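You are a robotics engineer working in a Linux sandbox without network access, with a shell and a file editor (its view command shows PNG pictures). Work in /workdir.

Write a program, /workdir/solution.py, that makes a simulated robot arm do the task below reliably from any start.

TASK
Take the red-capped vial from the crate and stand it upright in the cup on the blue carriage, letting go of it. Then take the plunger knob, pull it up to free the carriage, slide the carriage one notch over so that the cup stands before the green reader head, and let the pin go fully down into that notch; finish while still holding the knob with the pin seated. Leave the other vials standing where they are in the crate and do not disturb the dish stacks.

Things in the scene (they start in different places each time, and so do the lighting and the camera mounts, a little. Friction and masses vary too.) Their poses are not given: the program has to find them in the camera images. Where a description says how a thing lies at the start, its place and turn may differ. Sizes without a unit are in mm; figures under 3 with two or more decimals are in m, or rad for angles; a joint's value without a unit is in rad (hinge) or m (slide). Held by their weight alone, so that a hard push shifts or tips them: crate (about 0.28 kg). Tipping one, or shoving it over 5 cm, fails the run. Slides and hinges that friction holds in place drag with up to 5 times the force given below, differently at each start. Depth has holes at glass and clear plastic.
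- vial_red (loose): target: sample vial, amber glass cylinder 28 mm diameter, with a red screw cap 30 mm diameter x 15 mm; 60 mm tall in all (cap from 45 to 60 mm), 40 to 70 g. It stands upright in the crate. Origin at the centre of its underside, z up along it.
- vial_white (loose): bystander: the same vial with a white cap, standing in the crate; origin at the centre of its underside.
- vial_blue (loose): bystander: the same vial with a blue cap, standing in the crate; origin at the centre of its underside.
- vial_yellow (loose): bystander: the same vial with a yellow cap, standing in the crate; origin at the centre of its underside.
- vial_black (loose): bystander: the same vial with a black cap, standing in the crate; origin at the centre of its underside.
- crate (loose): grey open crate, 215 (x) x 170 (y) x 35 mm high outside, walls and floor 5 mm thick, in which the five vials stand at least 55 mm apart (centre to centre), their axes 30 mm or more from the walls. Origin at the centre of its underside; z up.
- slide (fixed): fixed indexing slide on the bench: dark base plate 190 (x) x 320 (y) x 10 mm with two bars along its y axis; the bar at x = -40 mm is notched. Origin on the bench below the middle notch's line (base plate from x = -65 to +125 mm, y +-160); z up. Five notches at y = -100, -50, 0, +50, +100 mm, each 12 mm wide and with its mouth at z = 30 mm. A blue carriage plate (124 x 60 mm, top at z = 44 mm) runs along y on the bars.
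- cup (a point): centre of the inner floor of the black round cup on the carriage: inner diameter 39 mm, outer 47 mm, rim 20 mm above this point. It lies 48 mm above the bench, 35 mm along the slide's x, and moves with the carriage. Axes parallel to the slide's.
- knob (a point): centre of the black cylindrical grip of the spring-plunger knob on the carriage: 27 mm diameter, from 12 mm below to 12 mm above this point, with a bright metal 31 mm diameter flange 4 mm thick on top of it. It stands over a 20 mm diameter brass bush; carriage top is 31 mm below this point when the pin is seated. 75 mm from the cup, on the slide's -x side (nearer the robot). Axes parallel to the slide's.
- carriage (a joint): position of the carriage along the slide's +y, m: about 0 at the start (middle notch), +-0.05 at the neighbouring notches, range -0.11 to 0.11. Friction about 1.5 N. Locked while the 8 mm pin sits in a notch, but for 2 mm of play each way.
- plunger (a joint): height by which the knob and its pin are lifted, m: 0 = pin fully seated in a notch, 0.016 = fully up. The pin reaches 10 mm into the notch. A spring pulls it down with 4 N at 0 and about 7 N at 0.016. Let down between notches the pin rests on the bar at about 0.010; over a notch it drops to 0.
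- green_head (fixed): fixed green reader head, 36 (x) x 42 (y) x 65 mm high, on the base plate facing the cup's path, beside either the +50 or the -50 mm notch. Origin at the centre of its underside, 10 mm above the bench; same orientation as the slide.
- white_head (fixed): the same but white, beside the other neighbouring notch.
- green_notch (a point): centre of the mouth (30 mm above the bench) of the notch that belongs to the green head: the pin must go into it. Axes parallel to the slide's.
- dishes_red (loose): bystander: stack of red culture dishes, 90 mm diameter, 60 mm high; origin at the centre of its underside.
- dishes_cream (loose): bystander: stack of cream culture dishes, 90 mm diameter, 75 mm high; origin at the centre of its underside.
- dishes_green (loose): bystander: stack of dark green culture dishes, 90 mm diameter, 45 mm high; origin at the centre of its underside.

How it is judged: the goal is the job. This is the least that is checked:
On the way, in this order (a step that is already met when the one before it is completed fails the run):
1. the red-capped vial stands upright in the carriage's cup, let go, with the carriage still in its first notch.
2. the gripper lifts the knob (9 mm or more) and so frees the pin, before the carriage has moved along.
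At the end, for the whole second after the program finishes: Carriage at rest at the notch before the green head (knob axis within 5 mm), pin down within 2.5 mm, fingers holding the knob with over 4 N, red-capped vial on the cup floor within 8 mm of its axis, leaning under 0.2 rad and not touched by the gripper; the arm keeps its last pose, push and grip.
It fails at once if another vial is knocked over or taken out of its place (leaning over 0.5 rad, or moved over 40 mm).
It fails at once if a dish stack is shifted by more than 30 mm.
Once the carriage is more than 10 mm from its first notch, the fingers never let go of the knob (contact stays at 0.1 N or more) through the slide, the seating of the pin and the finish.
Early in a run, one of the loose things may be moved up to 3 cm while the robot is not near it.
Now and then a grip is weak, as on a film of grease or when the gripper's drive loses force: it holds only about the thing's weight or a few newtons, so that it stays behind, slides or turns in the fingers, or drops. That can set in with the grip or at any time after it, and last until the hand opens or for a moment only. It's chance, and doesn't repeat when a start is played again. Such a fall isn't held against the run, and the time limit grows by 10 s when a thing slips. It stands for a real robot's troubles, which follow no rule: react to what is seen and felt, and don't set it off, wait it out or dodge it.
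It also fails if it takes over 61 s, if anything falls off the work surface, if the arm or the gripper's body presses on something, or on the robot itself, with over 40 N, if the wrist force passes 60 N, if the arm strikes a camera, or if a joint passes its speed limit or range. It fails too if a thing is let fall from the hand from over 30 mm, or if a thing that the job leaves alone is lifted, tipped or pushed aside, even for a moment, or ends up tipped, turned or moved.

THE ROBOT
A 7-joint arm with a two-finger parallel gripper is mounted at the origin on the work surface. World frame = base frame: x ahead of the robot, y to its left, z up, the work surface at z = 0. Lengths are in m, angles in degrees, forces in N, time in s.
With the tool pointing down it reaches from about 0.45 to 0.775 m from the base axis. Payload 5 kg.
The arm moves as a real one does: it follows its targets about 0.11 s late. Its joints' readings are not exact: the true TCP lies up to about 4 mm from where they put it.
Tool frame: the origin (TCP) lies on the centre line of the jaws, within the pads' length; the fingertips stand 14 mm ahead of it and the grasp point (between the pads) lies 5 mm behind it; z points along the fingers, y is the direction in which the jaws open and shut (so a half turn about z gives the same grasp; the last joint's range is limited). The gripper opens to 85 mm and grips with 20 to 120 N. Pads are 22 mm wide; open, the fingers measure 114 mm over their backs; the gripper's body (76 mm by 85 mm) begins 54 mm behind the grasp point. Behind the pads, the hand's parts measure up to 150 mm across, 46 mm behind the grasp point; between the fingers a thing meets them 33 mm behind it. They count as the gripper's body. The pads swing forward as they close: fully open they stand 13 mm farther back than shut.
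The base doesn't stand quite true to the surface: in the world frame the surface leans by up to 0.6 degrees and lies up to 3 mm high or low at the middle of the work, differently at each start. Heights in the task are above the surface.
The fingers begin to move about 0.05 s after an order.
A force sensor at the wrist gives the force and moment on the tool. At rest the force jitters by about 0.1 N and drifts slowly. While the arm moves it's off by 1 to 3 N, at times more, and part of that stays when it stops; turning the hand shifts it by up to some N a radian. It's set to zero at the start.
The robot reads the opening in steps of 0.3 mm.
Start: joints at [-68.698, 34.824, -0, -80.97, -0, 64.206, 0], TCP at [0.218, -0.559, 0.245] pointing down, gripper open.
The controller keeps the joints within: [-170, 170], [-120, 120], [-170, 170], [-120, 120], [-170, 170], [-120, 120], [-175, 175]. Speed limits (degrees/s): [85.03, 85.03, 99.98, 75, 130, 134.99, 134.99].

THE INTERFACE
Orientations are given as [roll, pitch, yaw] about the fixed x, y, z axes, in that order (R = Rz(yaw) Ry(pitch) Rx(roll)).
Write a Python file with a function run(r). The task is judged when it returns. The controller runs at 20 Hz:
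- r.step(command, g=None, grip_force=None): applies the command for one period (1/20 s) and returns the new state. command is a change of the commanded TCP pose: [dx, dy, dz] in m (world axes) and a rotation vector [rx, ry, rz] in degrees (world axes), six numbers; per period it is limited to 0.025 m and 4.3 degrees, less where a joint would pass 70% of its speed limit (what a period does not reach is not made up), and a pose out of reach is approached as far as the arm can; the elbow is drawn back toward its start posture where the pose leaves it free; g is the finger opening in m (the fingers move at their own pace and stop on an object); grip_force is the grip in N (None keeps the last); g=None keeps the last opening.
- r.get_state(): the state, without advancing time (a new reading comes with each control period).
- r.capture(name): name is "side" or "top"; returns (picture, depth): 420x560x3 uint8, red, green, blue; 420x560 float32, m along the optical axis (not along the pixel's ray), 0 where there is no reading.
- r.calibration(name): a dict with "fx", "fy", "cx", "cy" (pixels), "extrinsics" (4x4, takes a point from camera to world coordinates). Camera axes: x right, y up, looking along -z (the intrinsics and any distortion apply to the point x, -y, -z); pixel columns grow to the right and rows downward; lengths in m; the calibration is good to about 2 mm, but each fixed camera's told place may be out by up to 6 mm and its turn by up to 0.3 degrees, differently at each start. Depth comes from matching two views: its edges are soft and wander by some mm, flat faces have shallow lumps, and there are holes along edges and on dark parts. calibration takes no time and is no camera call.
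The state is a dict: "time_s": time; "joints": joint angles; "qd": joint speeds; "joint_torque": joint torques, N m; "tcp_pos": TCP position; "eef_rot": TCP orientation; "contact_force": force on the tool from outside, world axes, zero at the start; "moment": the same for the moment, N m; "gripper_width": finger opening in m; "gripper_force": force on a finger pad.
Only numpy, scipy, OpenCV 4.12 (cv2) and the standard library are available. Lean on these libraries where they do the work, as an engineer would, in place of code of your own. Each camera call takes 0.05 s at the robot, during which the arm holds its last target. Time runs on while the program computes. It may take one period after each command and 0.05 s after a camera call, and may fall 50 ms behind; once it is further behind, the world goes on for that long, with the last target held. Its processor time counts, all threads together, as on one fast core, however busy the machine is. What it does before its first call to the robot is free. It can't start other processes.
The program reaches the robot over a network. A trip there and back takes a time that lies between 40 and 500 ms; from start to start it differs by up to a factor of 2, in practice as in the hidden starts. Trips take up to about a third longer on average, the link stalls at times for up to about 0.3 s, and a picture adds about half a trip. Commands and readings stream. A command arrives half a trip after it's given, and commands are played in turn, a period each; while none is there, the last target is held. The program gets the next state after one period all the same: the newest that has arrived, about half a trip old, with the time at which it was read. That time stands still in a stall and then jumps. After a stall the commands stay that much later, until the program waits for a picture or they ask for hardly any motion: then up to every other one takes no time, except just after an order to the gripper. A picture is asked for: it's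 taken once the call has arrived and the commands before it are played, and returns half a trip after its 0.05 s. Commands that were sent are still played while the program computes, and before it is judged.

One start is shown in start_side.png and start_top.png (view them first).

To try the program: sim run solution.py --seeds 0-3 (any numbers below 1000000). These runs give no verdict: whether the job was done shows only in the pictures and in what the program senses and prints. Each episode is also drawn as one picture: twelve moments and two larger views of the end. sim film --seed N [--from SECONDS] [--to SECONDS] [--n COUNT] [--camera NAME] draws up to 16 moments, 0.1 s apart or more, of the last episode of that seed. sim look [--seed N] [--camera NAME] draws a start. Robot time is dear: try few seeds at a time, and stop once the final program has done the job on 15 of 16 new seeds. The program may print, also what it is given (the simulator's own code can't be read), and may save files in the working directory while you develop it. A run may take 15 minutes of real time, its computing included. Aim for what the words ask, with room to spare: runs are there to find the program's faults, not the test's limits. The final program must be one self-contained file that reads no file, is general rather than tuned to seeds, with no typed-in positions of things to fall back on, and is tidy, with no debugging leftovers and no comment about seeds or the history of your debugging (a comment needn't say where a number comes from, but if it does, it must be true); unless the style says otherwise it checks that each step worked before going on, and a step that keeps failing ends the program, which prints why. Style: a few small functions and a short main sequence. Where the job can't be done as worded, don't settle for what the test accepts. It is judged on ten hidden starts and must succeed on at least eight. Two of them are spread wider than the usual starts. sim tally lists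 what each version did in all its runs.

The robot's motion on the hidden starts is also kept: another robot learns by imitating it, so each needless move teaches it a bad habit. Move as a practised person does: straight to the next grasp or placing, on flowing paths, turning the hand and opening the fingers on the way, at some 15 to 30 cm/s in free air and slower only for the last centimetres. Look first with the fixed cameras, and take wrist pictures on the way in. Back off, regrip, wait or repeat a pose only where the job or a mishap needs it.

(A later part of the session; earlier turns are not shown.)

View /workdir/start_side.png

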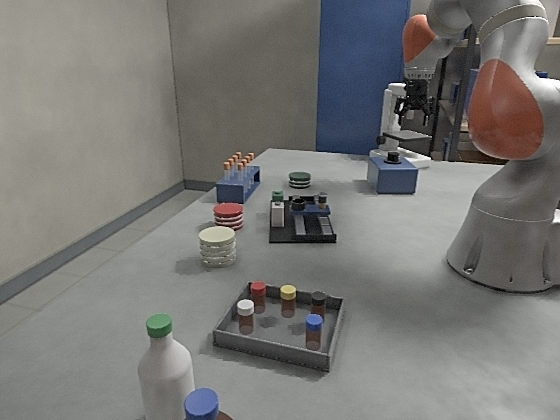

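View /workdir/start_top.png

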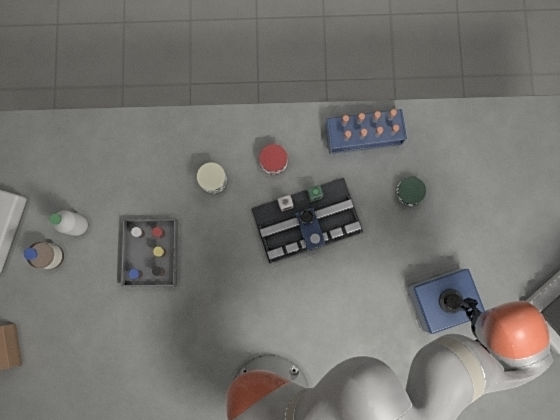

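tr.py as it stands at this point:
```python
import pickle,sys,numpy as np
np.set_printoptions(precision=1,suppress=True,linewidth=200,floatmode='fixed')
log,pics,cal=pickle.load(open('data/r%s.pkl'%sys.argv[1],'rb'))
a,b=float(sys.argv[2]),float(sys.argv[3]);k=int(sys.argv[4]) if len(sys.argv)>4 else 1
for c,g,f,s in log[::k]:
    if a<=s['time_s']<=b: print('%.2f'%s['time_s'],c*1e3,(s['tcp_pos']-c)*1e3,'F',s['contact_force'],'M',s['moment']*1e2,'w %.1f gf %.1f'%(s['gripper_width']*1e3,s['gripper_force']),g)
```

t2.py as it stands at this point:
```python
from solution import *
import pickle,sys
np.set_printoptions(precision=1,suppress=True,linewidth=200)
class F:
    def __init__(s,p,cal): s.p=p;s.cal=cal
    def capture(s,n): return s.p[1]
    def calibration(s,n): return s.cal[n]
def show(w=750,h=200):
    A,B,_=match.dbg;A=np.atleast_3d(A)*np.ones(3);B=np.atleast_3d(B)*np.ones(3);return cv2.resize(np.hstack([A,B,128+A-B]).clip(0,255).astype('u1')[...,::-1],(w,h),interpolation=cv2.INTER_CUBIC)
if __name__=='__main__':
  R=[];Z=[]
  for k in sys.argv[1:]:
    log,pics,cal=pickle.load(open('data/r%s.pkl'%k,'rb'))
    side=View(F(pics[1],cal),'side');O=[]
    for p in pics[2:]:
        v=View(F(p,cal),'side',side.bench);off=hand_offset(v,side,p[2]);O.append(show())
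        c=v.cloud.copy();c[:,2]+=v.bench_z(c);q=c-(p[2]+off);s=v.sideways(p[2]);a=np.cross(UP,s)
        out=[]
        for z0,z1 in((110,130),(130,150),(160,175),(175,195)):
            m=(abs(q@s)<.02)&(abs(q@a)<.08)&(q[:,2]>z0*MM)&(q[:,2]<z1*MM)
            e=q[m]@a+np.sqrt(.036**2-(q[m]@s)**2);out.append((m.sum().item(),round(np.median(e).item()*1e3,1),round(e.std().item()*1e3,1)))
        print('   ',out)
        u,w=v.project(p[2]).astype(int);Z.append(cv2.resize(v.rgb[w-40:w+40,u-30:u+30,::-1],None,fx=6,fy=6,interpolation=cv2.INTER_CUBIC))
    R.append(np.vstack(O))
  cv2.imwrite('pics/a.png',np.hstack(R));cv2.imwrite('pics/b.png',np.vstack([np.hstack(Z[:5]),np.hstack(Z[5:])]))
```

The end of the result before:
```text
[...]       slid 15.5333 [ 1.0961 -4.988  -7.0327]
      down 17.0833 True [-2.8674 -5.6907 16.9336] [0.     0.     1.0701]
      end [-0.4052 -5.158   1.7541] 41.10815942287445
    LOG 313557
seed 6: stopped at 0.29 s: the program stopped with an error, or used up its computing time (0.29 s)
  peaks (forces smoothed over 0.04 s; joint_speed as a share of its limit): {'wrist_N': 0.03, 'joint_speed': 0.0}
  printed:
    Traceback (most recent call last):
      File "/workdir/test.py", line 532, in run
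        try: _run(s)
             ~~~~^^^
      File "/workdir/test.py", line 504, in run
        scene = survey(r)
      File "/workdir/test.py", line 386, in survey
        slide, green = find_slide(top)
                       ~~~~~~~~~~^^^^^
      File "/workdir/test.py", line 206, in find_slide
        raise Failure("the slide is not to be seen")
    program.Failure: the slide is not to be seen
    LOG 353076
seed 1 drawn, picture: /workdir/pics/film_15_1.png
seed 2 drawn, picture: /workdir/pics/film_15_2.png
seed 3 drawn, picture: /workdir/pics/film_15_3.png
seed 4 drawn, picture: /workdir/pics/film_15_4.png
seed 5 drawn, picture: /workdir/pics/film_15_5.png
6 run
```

```bash
cd /workdir; python3 tr.py 309984 13 16.2 2; echo; python3 tr.py 314847 5 9 4; echo;  python3 tr.py 313557 9 11.5; python3 - <<'E'
from t2 import *
log,pics,cal=pickle.load(open('data/r353076.pkl','rb'))
top=View(F(pics[0],cal),'top');m=top.hue_mask(110,12,60)
print(list(top.patches(m,.044,500,1e5)))
A=np.hstack([top.rgb[...,::-1],np.uint8(m[...,None]*[255,255,255])])
log,pics,cal=pickle.load(open('data/r314847.pkl','rb'))
v=View(F(pics[-1],cal),'side');m=v.hue_mask(0,5,80)&(v.red>35)
B=np.hstack([v.rgb[...,::-1],np.uint8(m[...,None]*[255,255,255])])
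cv2.imwrite('pics/a.png',cv2.resize(np.vstack([A,B]),None,fx=1.7,fy=1.7))
E
```

View /workdir/pics/a.png

```text
13.05 [ 381.1 -226.3   67.3] [-0.0  0.0  3.6] F [-0.5 -0.1 -0.9] M [0.3 0.9 0.0] w 47.9 gf 0.0 0.048
13.15 [ 381.1 -226.3   67.3] [-0.1  0.1  0.7] F [-0.4 -0.1 -0.7] M [-0.9  0.8  0.1] w 47.9 gf 0.0 0.048
13.36 [ 381.1 -226.3   67.3] [-0.0 -0.0  0.0] F [-0.6  0.0 -0.0] M [-0.2  0.4  0.3] w 47.9 gf 0.0 0.043928999999999996
13.46 [ 381.1 -226.3   67.3] [-0.0 -0.0  0.0] F [-0.5  0.0 -0.2] M [-0.3  0.4 -0.1] w 43.6 gf 0.0 0.04092899999999999
13.56 [ 381.1 -226.3   67.3] [-0.0 -0.0 -0.0] F [-0.7 -0.0 -0.3] M [-0.1  1.0  0.3] w 40.5 gf 0.0 0.03792899999999999
13.66 [ 381.1 -226.3   67.3] [-0.0 -0.0  0.0] F [-0.6  0.1 -0.2] M [-0.0  0.7 -0.3] w 37.3 gf 0.0 0.03492899999999999
13.76 [ 381.1 -226.3   67.3] [-0.0 -0.0  0.0] F [-0.6  0.1 -0.1] M [-0.1  0.5 -0.0] w 34.4 gf 0.0 0.031928999999999985
13.86 [ 381.2 -227.9   67.3] [-0.0  1.2  0.1] F [-1.7 -9.1  3.5] M [-178.0   17.7   -0.6] w 31.6 gf 4.6 0.028928999999999983
13.96 [ 381.2 -227.9   67.3] [-0.1  0.6  0.1] F [-2.5  2.2  9.1] M [40.1 34.7 -3.8] w 29.8 gf 20.1 0.02592899999999998
14.06 [ 381.2 -227.9   67.3] [-0.0  0.3  0.1] F [-3.3  7.5 16.7] M [134.8  44.1  -5.5] w 29.0 gf 42.6 0.0
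14.16 [ 381.2 -227.9   67.8] [ 0.0  0.3 -0.3] F [-2.7  7.3 14.7] M [133.6  40.7  -5.4] w 29.0 gf 41.4 0.0
14.26 [ 381.2 -227.9   70.6] [-0.0  0.3 -2.9] F [-1.2  6.7  3.1] M [117.9  12.7  -5.6] w 29.0 gf 41.0 0.0
14.36 [ 381.2 -227.9   75.3] [-0.1  0.3 -5.9] F [ 0.4  4.7 -5.7] M [ 80.7 -19.1  -5.7] w 29.0 gf 40.6 0.0
14.46 [ 381.2 -227.9   79.3] [-0.1  0.3 -5.9] F [ 0.1  5.2 -6.0] M [ 84.8 -13.0  -5.5] w 29.0 gf 40.6 0.0
14.56 [ 381.2 -227.9   80.7] [-0.2  0.4 -3.2] F [-0.5  4.6 -6.5] M [83.3 -3.6 -5.8] w 29.0 gf 40.5 0.0
14.66 [ 381.2 -227.9   80.8] [-0.2  0.3 -0.8] F [-0.8  4.7 -6.9] M [84.5 -1.3 -5.3] w 29.0 gf 40.5 0.0
14.76 [ 381.2 -227.9   80.8] [-0.2  0.3 -0.3] F [-0.6  4.7 -7.3] M [77.8 -4.9 -6.0] w 29.0 gf 40.5 0.0
14.86 [ 381.2 -227.9   80.8] [-0.2  0.4 -0.2] F [-0.4  4.3 -7.4] M [74.9 -5.4 -5.3] w 29.0 gf 40.5 0.0
14.96 [ 381.2 -227.9   80.8] [-0.2  0.4 -0.2] F [-0.1  5.2 -7.4] M [ 89.7 -12.9  -5.0] w 29.0 gf 40.5 0.0
15.06 [ 381.2 -227.9   80.8] [-0.2  0.4 -0.2] F [-0.1  5.1 -7.2] M [ 88.6 -13.1  -5.2] w 29.0 gf 40.5 0.0
15.16 [ 381.2 -227.9   80.8] [-0.2  0.4 -0.2] F [-0.1  4.9 -7.3] M [ 85.2 -12.7  -4.7] w 29.0 gf 40.5 0.0
15.26 [ 381.2 -227.9   80.8] [-0.2  0.4 -0.2] F [-0.2  4.9 -7.4] M [ 84.4 -11.9  -4.4] w 29.0 gf 40.5 0.0
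15.36 [ 381.2 -227.9   80.8] [-0.2  0.4 -0.2] F [-0.2  4.9 -7.4] M [ 84.6 -11.8  -4.4] w 29.0 gf 40.5 0.0
15.46 [ 381.2 -227.9   80.8] [-0.2  0.3 -0.2] F [-0.2  5.0 -7.4] M [ 84.5 -11.9  -3.9] w 29.0 gf 40.5 0.0
15.56 [ 381.2 -227.9   80.8] [-0.2  0.4 -0.1] F [-0.1  5.0 -7.4] M [ 84.7 -11.8  -4.5] w 29.0 gf 40.5 0.0
15.66 [ 381.2 -227.9   80.8] [-0.2  0.4 -0.2] F [-0.1  4.8 -7.3] M [ 84.3 -12.3  -4.4] w 29.0 gf 40.5 0.0
15.76 [ 381.2 -227.9   80.8] [-0.2  0.4 -0.2] F [-0.1  4.9 -7.4] M [ 84.3 -11.9  -4.7] w 29.0 gf 40.5 0.0
15.86 [ 381.2 -227.9   80.8] [-0.2  0.4 -0.2] F [-0.2  5.0 -7.4] M [ 84.4 -11.6  -4.2] w 29.0 gf 40.5 0.0
15.96 [ 381.2 -227.9   80.8] [-0.2  0.3 -0.1] F [-0.2  4.9 -7.4] M [ 84.4 -11.7  -4.0] w 29.0 gf 40.5 0.0
16.06 [ 381.2 -227.9   80.8] [-0.2  0.4 -0.2] F [-0.2  4.9 -7.4] M [ 84.1 -11.5  -3.8] w 29.0 gf 40.5 0.0

5.08 [462.2 318.0 107.5] [ 2.3 -3.7  9.9] F [0.5 0.6 1.0] M [-1.2 -2.0  0.2] w 47.9 gf 0.0 0.048
5.28 [462.0 318.2  79.2] [ 0.1 -0.0 19.9] F [-0.0  0.7  0.8] M [ 1.3 -0.0 -0.6] w 47.9 gf 0.0 0.048
5.48 [462.0 318.2  56.3] [-0.0 -0.0 14.6] F [ 0.4 -0.5 -1.2] M [ 0.7 -0.8 -0.4] w 47.9 gf 0.0 0.048
5.68 [462.0 318.2  51.6] [-0.1 -0.1  2.3] F [ 0.2  0.1 -0.6] M [ 0.5 -1.1 -0.8] w 47.9 gf 0.0 0.048
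5.88 [462.0 318.2  51.6] [-0.0 -0.0  0.0] F [ 0.0  0.2 -0.1] M [ 0.8 -0.9  0.1] w 47.4 gf 0.0 0.0
6.08 [462.0 318.2  51.6] [-0.0  0.0 -0.0] F [-0.4 -0.1  2.5] M [-6.2 15.6 -0.1] w 29.3 gf 22.0 0.0
6.28 [462.0 318.0  60.2] [-0.1  0.2 -7.4] F [-0.4 -0.0 -1.5] M [ 0.5 -0.5 -0.2] w 29.3 gf 21.8 0.0
6.48 [463.2 312.3  93.1] [ -1.2   4.8 -24.8] F [-0.7  0.5 -2.3] M [ 3.7 -0.3  0.3] w 29.3 gf 21.8 0.0
6.68 [468.9 285.4 138.1] [ -4.4  20.8 -30.9] F [-1.0  1.5 -1.1] M [ 9.7  0.7 -0.0] w 29.3 gf 21.8 0.0
6.88 [478.5 239.7 168.8] [ -6.6  32.6 -20.1] F [0.3 2.1 0.4] M [ 4.8  0.5 -0.6] w 29.3 gf 21.8 0.0
7.08 [489.5 187.3 185.3] [ -7.4  36.7 -10.7] F [-0.1  0.5 -1.0] M [ 2.1 -0.3  0.0] w 29.3 gf 21.8 0.0
7.28 [500.9 133.0 193.0] [-7.7 37.9 -4.9] F [0.8 0.2 0.4] M [ 1.6 -0.2  0.0] w 29.3 gf 21.8 0.0
7.48 [512.4  78.1 195.3] [-7.8 38.2 -1.3] F [-0.3 -0.1  0.3] M [1.0 0.4 0.0] w 29.3 gf 21.8 0.0
7.68 [524.0  23.2 194.6] [-7.8 38.3  0.7] F [0.9 0.6 0.3] M [1.1 0.5 0.1] w 29.3 gf 21.8 0.0
7.88 [535.5 -31.6 190.3] [-7.8 38.2  3.4] F [2.5 0.4 0.2] M [ 0.8 -0.5  0.4] w 29.3 gf 21.8 0.0
8.08 [546.7 -85.1 178.8] [-7.5 37.1  8.8] F [-0.2 -0.8 -1.0] M [ 0.2 -0.0  0.3] w 29.3 gf 21.8 0.0
8.28 [ 554.6 -122.5  155.1] [-4.8 23.6 17.3] F [ 0.9 -0.7  0.8] M [-8.0 -2.0 -0.2] w 29.3 gf 21.8 0.0
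8.48 [ 556.0 -129.1  136.6] [-0.8  3.2 11.2] F [-0.6 -1.0 -1.3] M [-7.9 -2.0  0.0] w 29.3 gf 21.8 0.0
8.68 [ 556.0 -129.1  134.7] [-0.2  0.0  0.8] F [ 0.1  0.1 -1.4] M [-0.3 -0.6  0.1] w 29.3 gf 21.8 0.0

9.03 [608.1 -49.1 120.7] [-0.0 -0.1  4.2] F [-0.1  0.0  0.2] M [-0.2 -1.2 -0.4] w 29.3 gf 21.1 0.0
9.07 [608.1 -49.1 120.2] [-0.0 -0.0  3.2] F [ 0.0 -0.2 -0.4] M [ 0.4 -2.1 -0.5] w 29.3 gf 21.1 0.0
9.12 [608.1 -49.1 119.7] [-0.0  0.0  2.4] F [-0.1  0.4 -0.5] M [ 1.0 -1.2 -0.6] w 29.3 gf 21.1 0.0
9.18 [608.1 -49.1 119.2] [-0.1  0.0  2.0] F [ 0.1  0.1 -0.4] M [ 0.8 -2.1 -0.0] w 29.3 gf 21.1 0.0
9.22 [608.1 -49.1 118.7] [-0.1 -0.0  1.8] F [ 0.2  0.1 -0.7] M [ 0.6 -1.8 -0.9] w 29.3 gf 21.1 0.0
9.28 [608.1 -49.1 118.2] [-0.1  0.0  1.7] F [ 0.2 -0.1 -0.4] M [ 0.7 -2.5 -0.9] w 29.3 gf 21.1 0.0
9.32 [608.1 -49.1 117.7] [-0.0 -0.0  1.8] F [ 0.5  0.2 -0.1] M [ 0.7 -2.0 -0.3] w 29.3 gf 21.1 0.0
9.38 [608.1 -49.1 117.2] [-0.0 -0.0  1.7] F [ 0.3  0.2 -0.4] M [ 0.4 -1.8 -0.3] w 29.3 gf 21.1 0.0
9.43 [608.1 -49.1 116.7] [-0.0 -0.1  1.7] F [-0.0  0.1 -0.5] M [ 0.6 -1.5 -0.9] w 29.3 gf 21.1 0.0
9.47 [608.1 -49.1 116.2] [-0.0 -0.0  1.7] F [-0.1 -0.2 -0.4] M [ 0.9 -1.6 -0.6] w 29.3 gf 21.1 0.0
9.53 [608.1 -49.1 115.7] [-0.1 -0.0  1.7] F [ 0.1 -0.2 -0.6] M [-0.4 -1.7 -0.7] w 29.3 gf 21.1 0.0
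9.57 [608.1 -49.1 115.2] [-0.0 -0.0  1.7] F [ 0.0 -0.1 -0.5] M [ 0.5 -0.7 -0.7] w 29.3 gf 21.1 0.0
9.62 [608.1 -49.1 114.7] [-0.1 -0.0  1.7] F [ 0.2 -0.0 -0.4] M [ 0.3 -1.8 -0.9] w 29.3 gf 21.1 0.0
9.68 [608.1 -49.1 114.2] [-0.1 -0.0  1.7] F [ 0.3  0.0 -0.2] M [ 0.1 -0.8 -0.8] w 29.3 gf 21.1 0.0
9.72 [608.1 -49.1 113.7] [-0.0 -0.1  1.7] F [ 0.5  0.1 -0.5] M [ 0.7 -1.7 -0.2] w 29.3 gf 21.1 0.0
9.78 [608.1 -49.1 111.9] [-0.0  0.0  2.9] F [ 0.2 -0.3 -0.4] M [ 0.8 -1.9 -0.9] w 29.3 gf 21.1 0.0
9.82 [608.1 -49.1 108.9] [-0.0 -0.1  5.5] F [-0.0 -0.0 -0.4] M [ 0.8 -1.9 -0.6] w 29.3 gf 21.1 0.0
9.88 [608.1 -49.1 105.2] [-0.0 -0.0  8.5] F [0.0 0.1 0.1] M [ 0.2 -2.2 -0.3] w 29.3 gf 21.1 0.0
9.93 [608.1 -49.1 103.0] [ 0.0 -0.0  9.3] F [0.2 0.3 0.5] M [ 0.7 -1.9 -0.8] w 29.3 gf 21.1 0.0
9.97 [608.1 -49.1 101.6] [ 0.1 -0.0  8.3] F [0.1 0.0 0.5] M [ 0.2 -1.6 -0.3] w 29.3 gf 21.1 0.0
10.03 [608.1 -49.1 100.8] [0.0 0.0 6.1] F [-0.4  0.0 -0.5] M [ 0.3 -1.4 -0.6] w 29.3 gf 21.1 0.0
10.07 [608.1 -49.1 100.3] [-0.1 -0.0  4.0] F [-0.1 -0.3 -1.0] M [-0.3 -0.8 -0.5] w 29.3 gf 21.1 0.0
10.12 [608.1 -49.1  99.8] [-0.1 -0.0  2.7] F [ 0.2  0.2 -0.9] M [-0.2 -1.1 -0.5] w 29.3 gf 21.1 0.0
10.18 [608.1 -49.1  99.3] [-0.1 -0.0  2.0] F [ 0.0  0.0 -0.6] M [ 0.1 -1.2 -1.1] w 29.3 gf 21.1 0.0
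10.22 [608.1 -49.1  98.8] [-0.1 -0.0  1.8] F [ 0.2 -0.1 -0.8] M [ 0.3 -1.7 -1.1] w 29.3 gf 21.1 0.0
10.28 [608.1 -49.1  98.3] [-0.1 -0.1  1.7] F [ 0.1 -0.2 -0.9] M [ 0.0 -1.4 -0.3] w 29.3 gf 21.1 0.0
10.32 [608.1 -49.1  97.8] [-0.1  0.0  1.7] F [ 0.2  0.1 -0.4] M [-0.0 -1.9 -0.8] w 29.3 gf 21.1 0.0
10.38 [608.1 -49.1  97.3] [-0.1 -0.0  1.7] F [ 0.0 -0.2 -0.5] M [-0.2 -1.5 -1.1] w 29.3 gf 21.1 0.0
10.43 [608.1 -49.1  96.8] [-0.1 -0.0  1.7] F [ 0.2  0.2 -0.6] M [ 0.1 -0.7 -0.9] w 29.3 gf 21.1 0.0
10.47 [608.1 -49.1  96.3] [-0.0  0.0  1.7] F [ 0.2  0.1 -0.5] M [ 0.3 -1.5 -1.1] w 29.3 gf 21.1 0.0
10.53 [608.1 -49.1  95.8] [-0.0 -0.0  1.7] F [-0.0  0.0 -0.4] M [ 0.7 -1.0 -0.2] w 29.3 gf 21.1 0.0
10.57 [608.1 -49.1  95.3] [-0.1 -0.0  1.7] F [ 0.1  0.0 -0.6] M [ 0.1 -1.7 -1.0] w 29.3 gf 21.1 0.0
10.62 [608.1 -49.1  94.8] [-0.0 -0.0  1.7] F [ 0.3  0.2 -0.8] M [ 0.0 -0.9 -0.5] w 29.3 gf 21.1 0.0
10.68 [608.1 -49.1  94.3] [-0.1 -0.0  1.7] F [ 0.0 -0.0 -0.6] M [ 0.7 -1.4 -0.4] w 29.3 gf 21.1 0.0
10.72 [608.1 -49.1  93.8] [-0.1 -0.0  1.7] F [ 0.3  0.0 -0.5] M [-0.9 -1.6 -1.0] w 29.3 gf 21.1 0.0
10.78 [608.1 -49.1  93.3] [-0.0 -0.0  1.7] F [ 0.3 -0.1 -0.6] M [ 0.0 -1.0 -0.3] w 29.3 gf 21.1 0.0
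10.82 [608.1 -49.1  92.8] [0.1 0.0 1.9] F [-3.1  0.4 17.1] M [-1.5 71.7 -1.0] w 29.3 gf 22.3 0.0
10.88 [608.1 -49.1  94.8] [ 0.2 -0.0 -0.2] F [-5.9  0.4 28.3] M [ -6.6 130.8  -2.6] w 29.3 gf 23.1 0.0
10.93 [608.1 -49.1  94.8] [ 0.3 -0.1 -0.4] F [-8.9  0.4 39.7] M [-11.4 191.1  -4.3] w 29.3 gf 24.0 0.048
10.97 [608.1 -49.1  94.8] [ 0.3 -0.1 -0.2] F [-7.6  0.6 31.6] M [ -2.7 154.4  -3.0] w 29.3 gf 23.3 0.048
11.03 [608.1 -49.1  94.8] [ 0.3 -0.1 -0.0] F [-0.2  0.2 -0.1] M [ 0.3  0.7 -0.1] w 31.6 gf 0.0 0.048
11.07 [608.1 -49.1  94.8] [ 0.1 -0.0 -0.0] F [0.1 0.1 0.2] M [-0.0 -0.7  0.1] w 38.7 gf 0.0 0.048
11.12 [608.1 -49.1  94.9] [ 0.0 -0.0 -0.1] F [ 0.2 -0.1  0.1] M [-0.6 -0.9 -0.2] w 46.2 gf 0.0 0.048
11.18 [608.1 -49.1  95.4] [ 0.0 -0.0 -0.6] F [ 0.1 -0.0  0.0] M [-0.6 -1.6 -0.4] w 47.9 gf 0.0 0.048
11.22 [608.0 -49.1  96.9] [-0.0  0.0 -2.1] F [ 0.2 -0.1 -0.1] M [-0.6 -1.4 -0.8] w 47.9 gf 0.0 0.048
11.28 [608.0 -49.1  99.5] [ 0.0 -0.0 -4.6] F [ 0.3  0.1 -0.3] M [ 0.5 -1.8 -0.7] w 47.9 gf 0.0 0.048
11.32 [607.8 -49.0 103.5] [ 0.1 -0.1 -8.1] F [ 0.2 -0.1 -0.4] M [-0.4 -1.4 -0.8] w 47.9 gf 0.0 0.048
11.38 [607.4 -49.0 108.7] [  0.6  -0.1 -12.1] F [ 0.0  0.2 -1.2] M [-0.5 -1.4 -1.2] w 47.9 gf 0.0 0.048
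11.43 [606.6 -48.9 114.9] [  1.3  -0.2 -16.1] F [-0.3  0.0 -0.7] M [ 0.2 -0.8 -1.0] w 47.9 gf 0.0 0.048
11.47 [605.1 -48.7 121.8] [  2.6  -0.3 -19.6] F [-0.4  0.1 -0.7] M [ 0.0 -1.7 -0.1] w 47.9 gf 0.0 0.048
[array([ 0.8, -0.3,  0. ]), array([0.7, 0.2, 0. ]), array([ 0.5, -0.2,  0. ]), array([ 0.3, -0.6,  0. ])]
```

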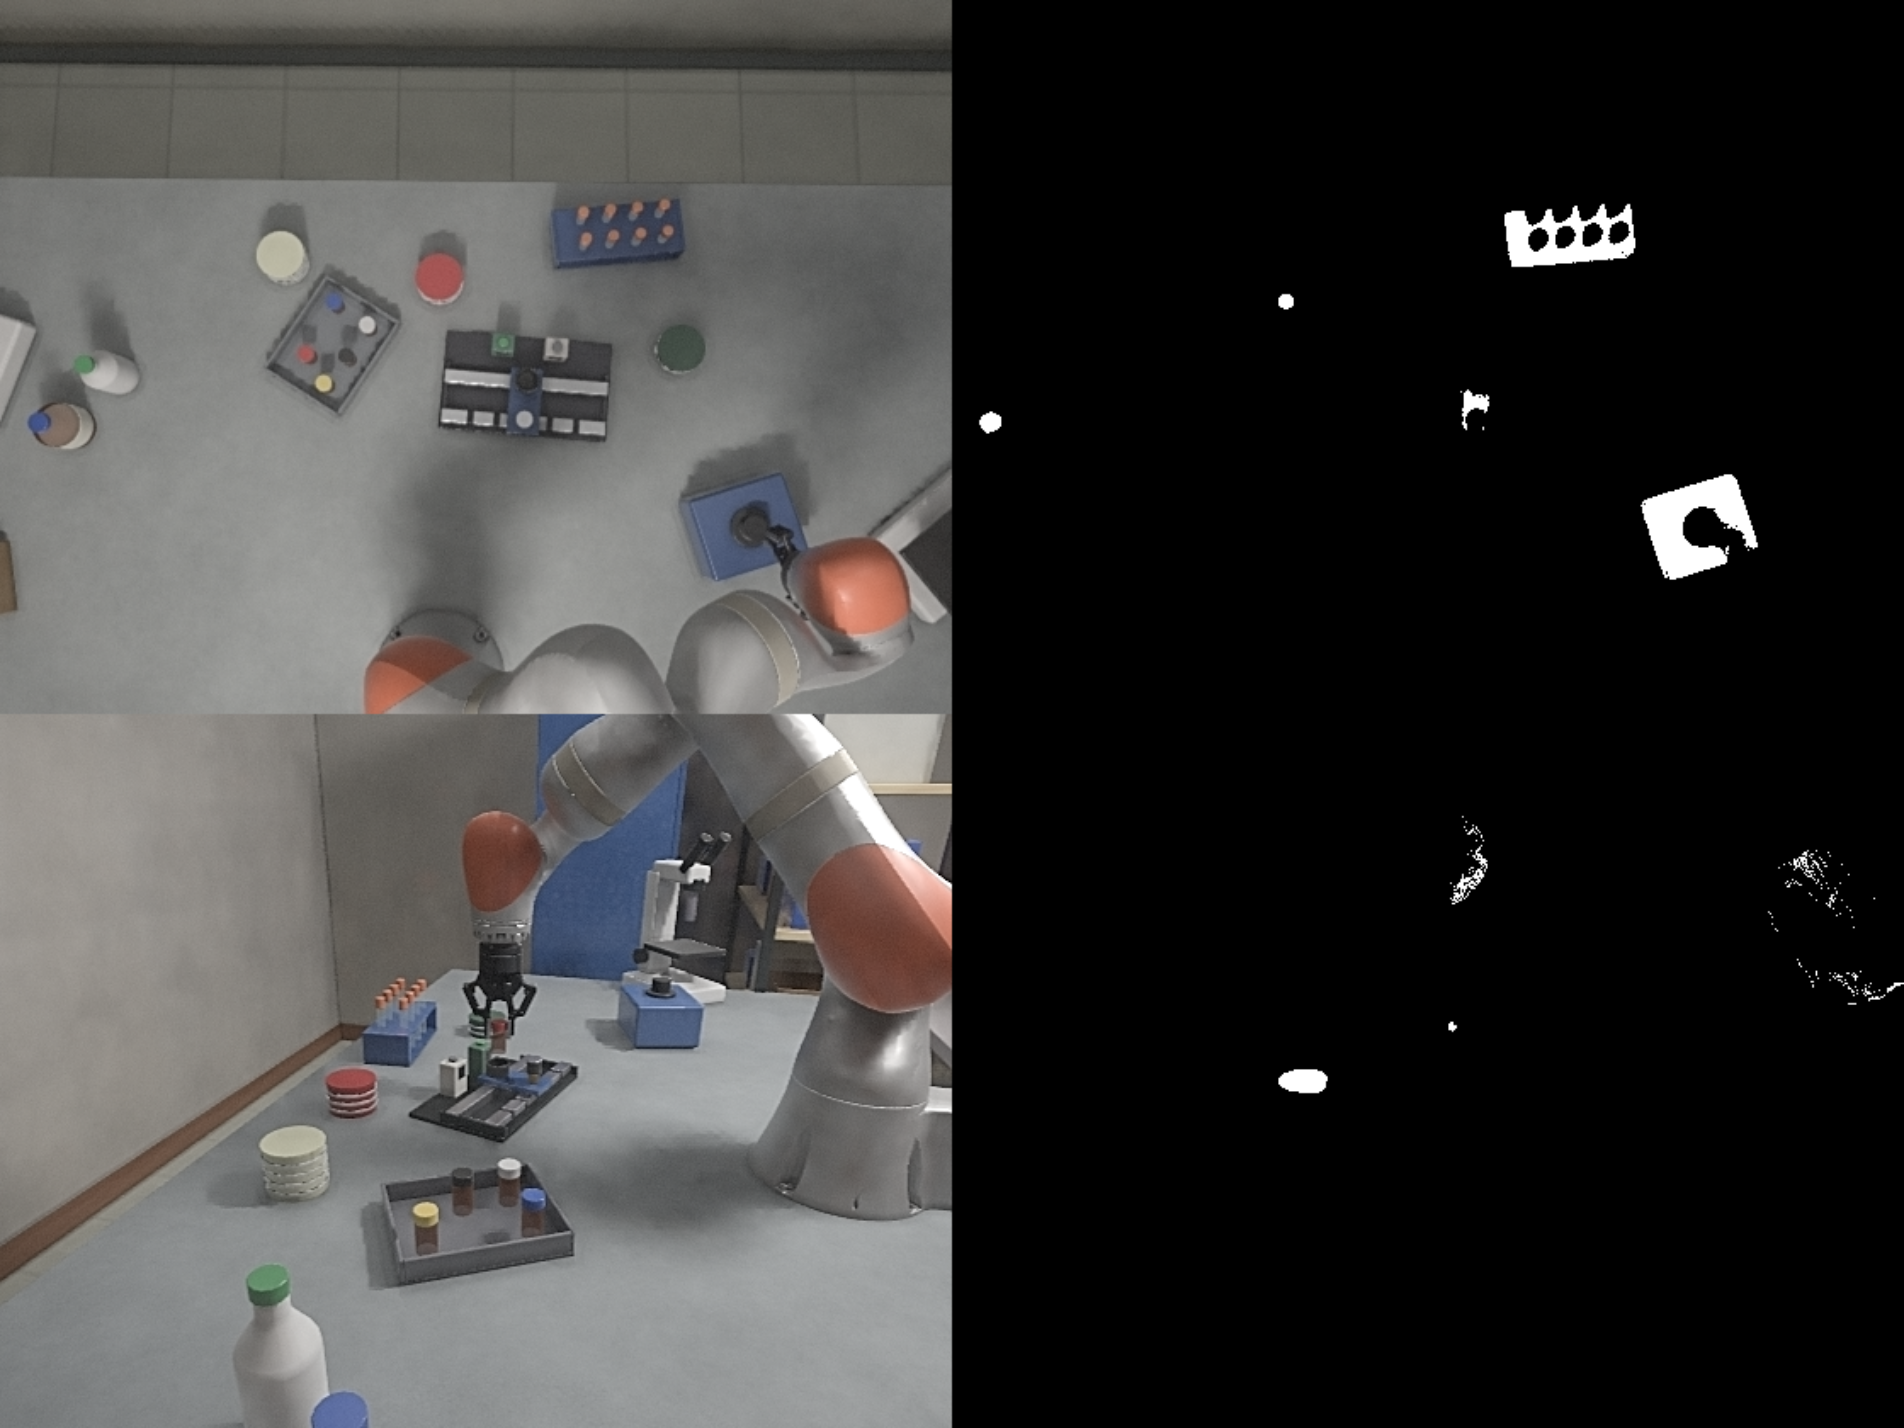

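```bash
cd /workdir; cat > t3.py <<'E'
from t2 import *
import glob,io,contextlib
np.set_printoptions(precision=1,suppress=True,linewidth=200)
O=[];M=[]
for f in sorted(glob.glob('data/r*.pkl')):
    log,pics,cal=pickle.load(open(f,'rb'))
    top=View(F(pics[0],cal),'top');side=View(F(pics[1],cal),'side')
    rgb=top.rgb.astype(float);rgb/=np.median(rgb[120:300,100:400].reshape(-1,3),axis=0)
    b=(rgb[...,2]-rgb[...,0])/(rgb[...,2]+rgb[...,0]+.2)
    M.append(np.uint8(np.clip(b[130:290,240:380]*700,0,255)))
    m=b>.1
    n,l,st,ce=cv2.connectedComponentsWithStats(np.uint8(m));print(f,sorted(st[1:,4])[::-1][:7])
    for p in pics[2:]:
        if .125<p[2][2]<.16 and p[2][1]<.1:
            v=View(F(p,cal),'side',side.bench);off=hand_offset(v,side,p[2]);e=p[2]+off+.009*UP
            o=[]
            for im,bd in((v.red,None),(v.rgb,side.rgb)):
                r=[]
                for dz in(0,.008,-.008):
                    h,q=match(v,im,VIAL,np.r_[e+dz*UP,0],v.upright(e),None,bd);r.append(((h[:3]-e)*1e3,round(float(q),2)))
                print('    ',r);o.append(show(600,260))
            O.append(np.hstack(o))
cv2.imwrite('pics/a.png',np.vstack(O));cv2.imwrite('pics/b.png',cv2.resize(np.hstack(M),None,fx=2,fy=2))
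E
python3 t3.py
```

View /workdir/pics/a.png

View /workdir/pics/b.png

```text
data/r309984.pkl [np.int32(2543), np.int32(2112), np.int32(532), np.int32(121), np.int32(80), np.int32(28), np.int32(11)]
  hand [ 0.1  0.  10.2] -9.3 0.73 172
     [(array([2.5, 0.4, 1. ]), 0.92), (array([2.5, 0.4, 1.4]), 0.92), (array([2.4, 0.4, 1. ]), 0.92)]
     [(array([1.2, 0.2, 3.1]), 0.23), (array([1.2, 0.2, 3.4]), 0.15), (array([1.3, 0.2, 3.1]), 0.51)]
data/r311556.pkl [np.int32(2505), np.int32(1968), np.int32(545), np.int32(104), np.int32(89), np.int32(4), np.int32(3)]
  hand [10.1  1.6  3.5] -7.1 0.87 165
     [(array([ 0.4,  0.1, -0.1]), 0.92), (array([0.4, 0.1, 0.1]), 0.92), (array([ 0.4,  0.1, -0.2]), 0.92)]
     [(array([-0. , -0. ,  1.1]), 0.24), (array([-0.1, -0. ,  1.2]), 0.19), (array([-0. , -0. ,  1.1]), 0.42)]
data/r313557.pkl [np.int32(2612), np.int32(2113), np.int32(632), np.int32(130), np.int32(99), np.int32(3), np.int32(1)]
  hand [1.3 0.4 6.1] -11.4 0.88 216
     [(array([ 0.4,  0.1, -0.9]), 0.93), (array([ 0.4,  0.2, -0.9]), 0.93), (array([ 0.4,  0.1, -1.4]), 0.93)]
     [(array([ 0.1,  0. , -1.8]), 0.16), (array([ 0.1,  0. , -2.5]), 0.02), (array([ 0.1,  0. , -2.1]), 0.38)]
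data/r314847.pkl [np.int32(2509), np.int32(1982), np.int32(437), np.int32(135), np.int32(100), np.int32(9), np.int32(4)]
  hand [5.7 1.4 0.5] 10.6 0.68 180
     [(array([-3.4, -0.9, -1.5]), 0.91), (array([-3.5, -0.9, -1.5]), 0.91), (array([-3.4, -0.9, -2.1]), 0.91)]
     [(array([-3.5, -0.9,  7.4]), 0.31), (array([-3.5, -0.9,  7.7]), 0.26), (array([-3.1, -0.8,  6.7]), 0.39)]
data/r318063.pkl [np.int32(2584), np.int32(2081), np.int32(547), np.int32(140), np.int32(113), np.int32(17)]
  hand [1.6 0.4 4.7] 1.4 0.76 205
     [(array([-1.7, -0.4, -0.4]), 0.92), (array([-1.6, -0.4, -0.1]), 0.92), (array([-1.7, -0.4, -1. ]), 0.92)]
     [(array([-1.1, -0.3, -0. ]), 0.32), (array([-1.1, -0.3, -0. ]), 0.14), (array([-1.2, -0.3,  0. ]), 0.44)]
data/r321087.pkl [np.int32(2614), np.int32(2107), np.int32(538), np.int32(129), np.int32(100), np.int32(2), np.int32(1)]
  hand [2.2 0.5 0.9] 0.5 0.9 168
     [(array([-1.8, -0.4, -0.7]), 0.89), (array([-1.7, -0.4, -0.3]), 0.89), (array([-1.7, -0.4, -1.4]), 0.89)]
     [(array([0.1, 0. , 0.1]), 0.1), (array([-0.2, -0. , 12.4]), -0.15), (array([0.1, 0. , 0.7]), 0.19)]
data/r353076.pkl [np.int32(2359), np.int32(1769), np.int32(262), np.int32(133), np.int32(86), np.int32(21), np.int32(1)]
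```

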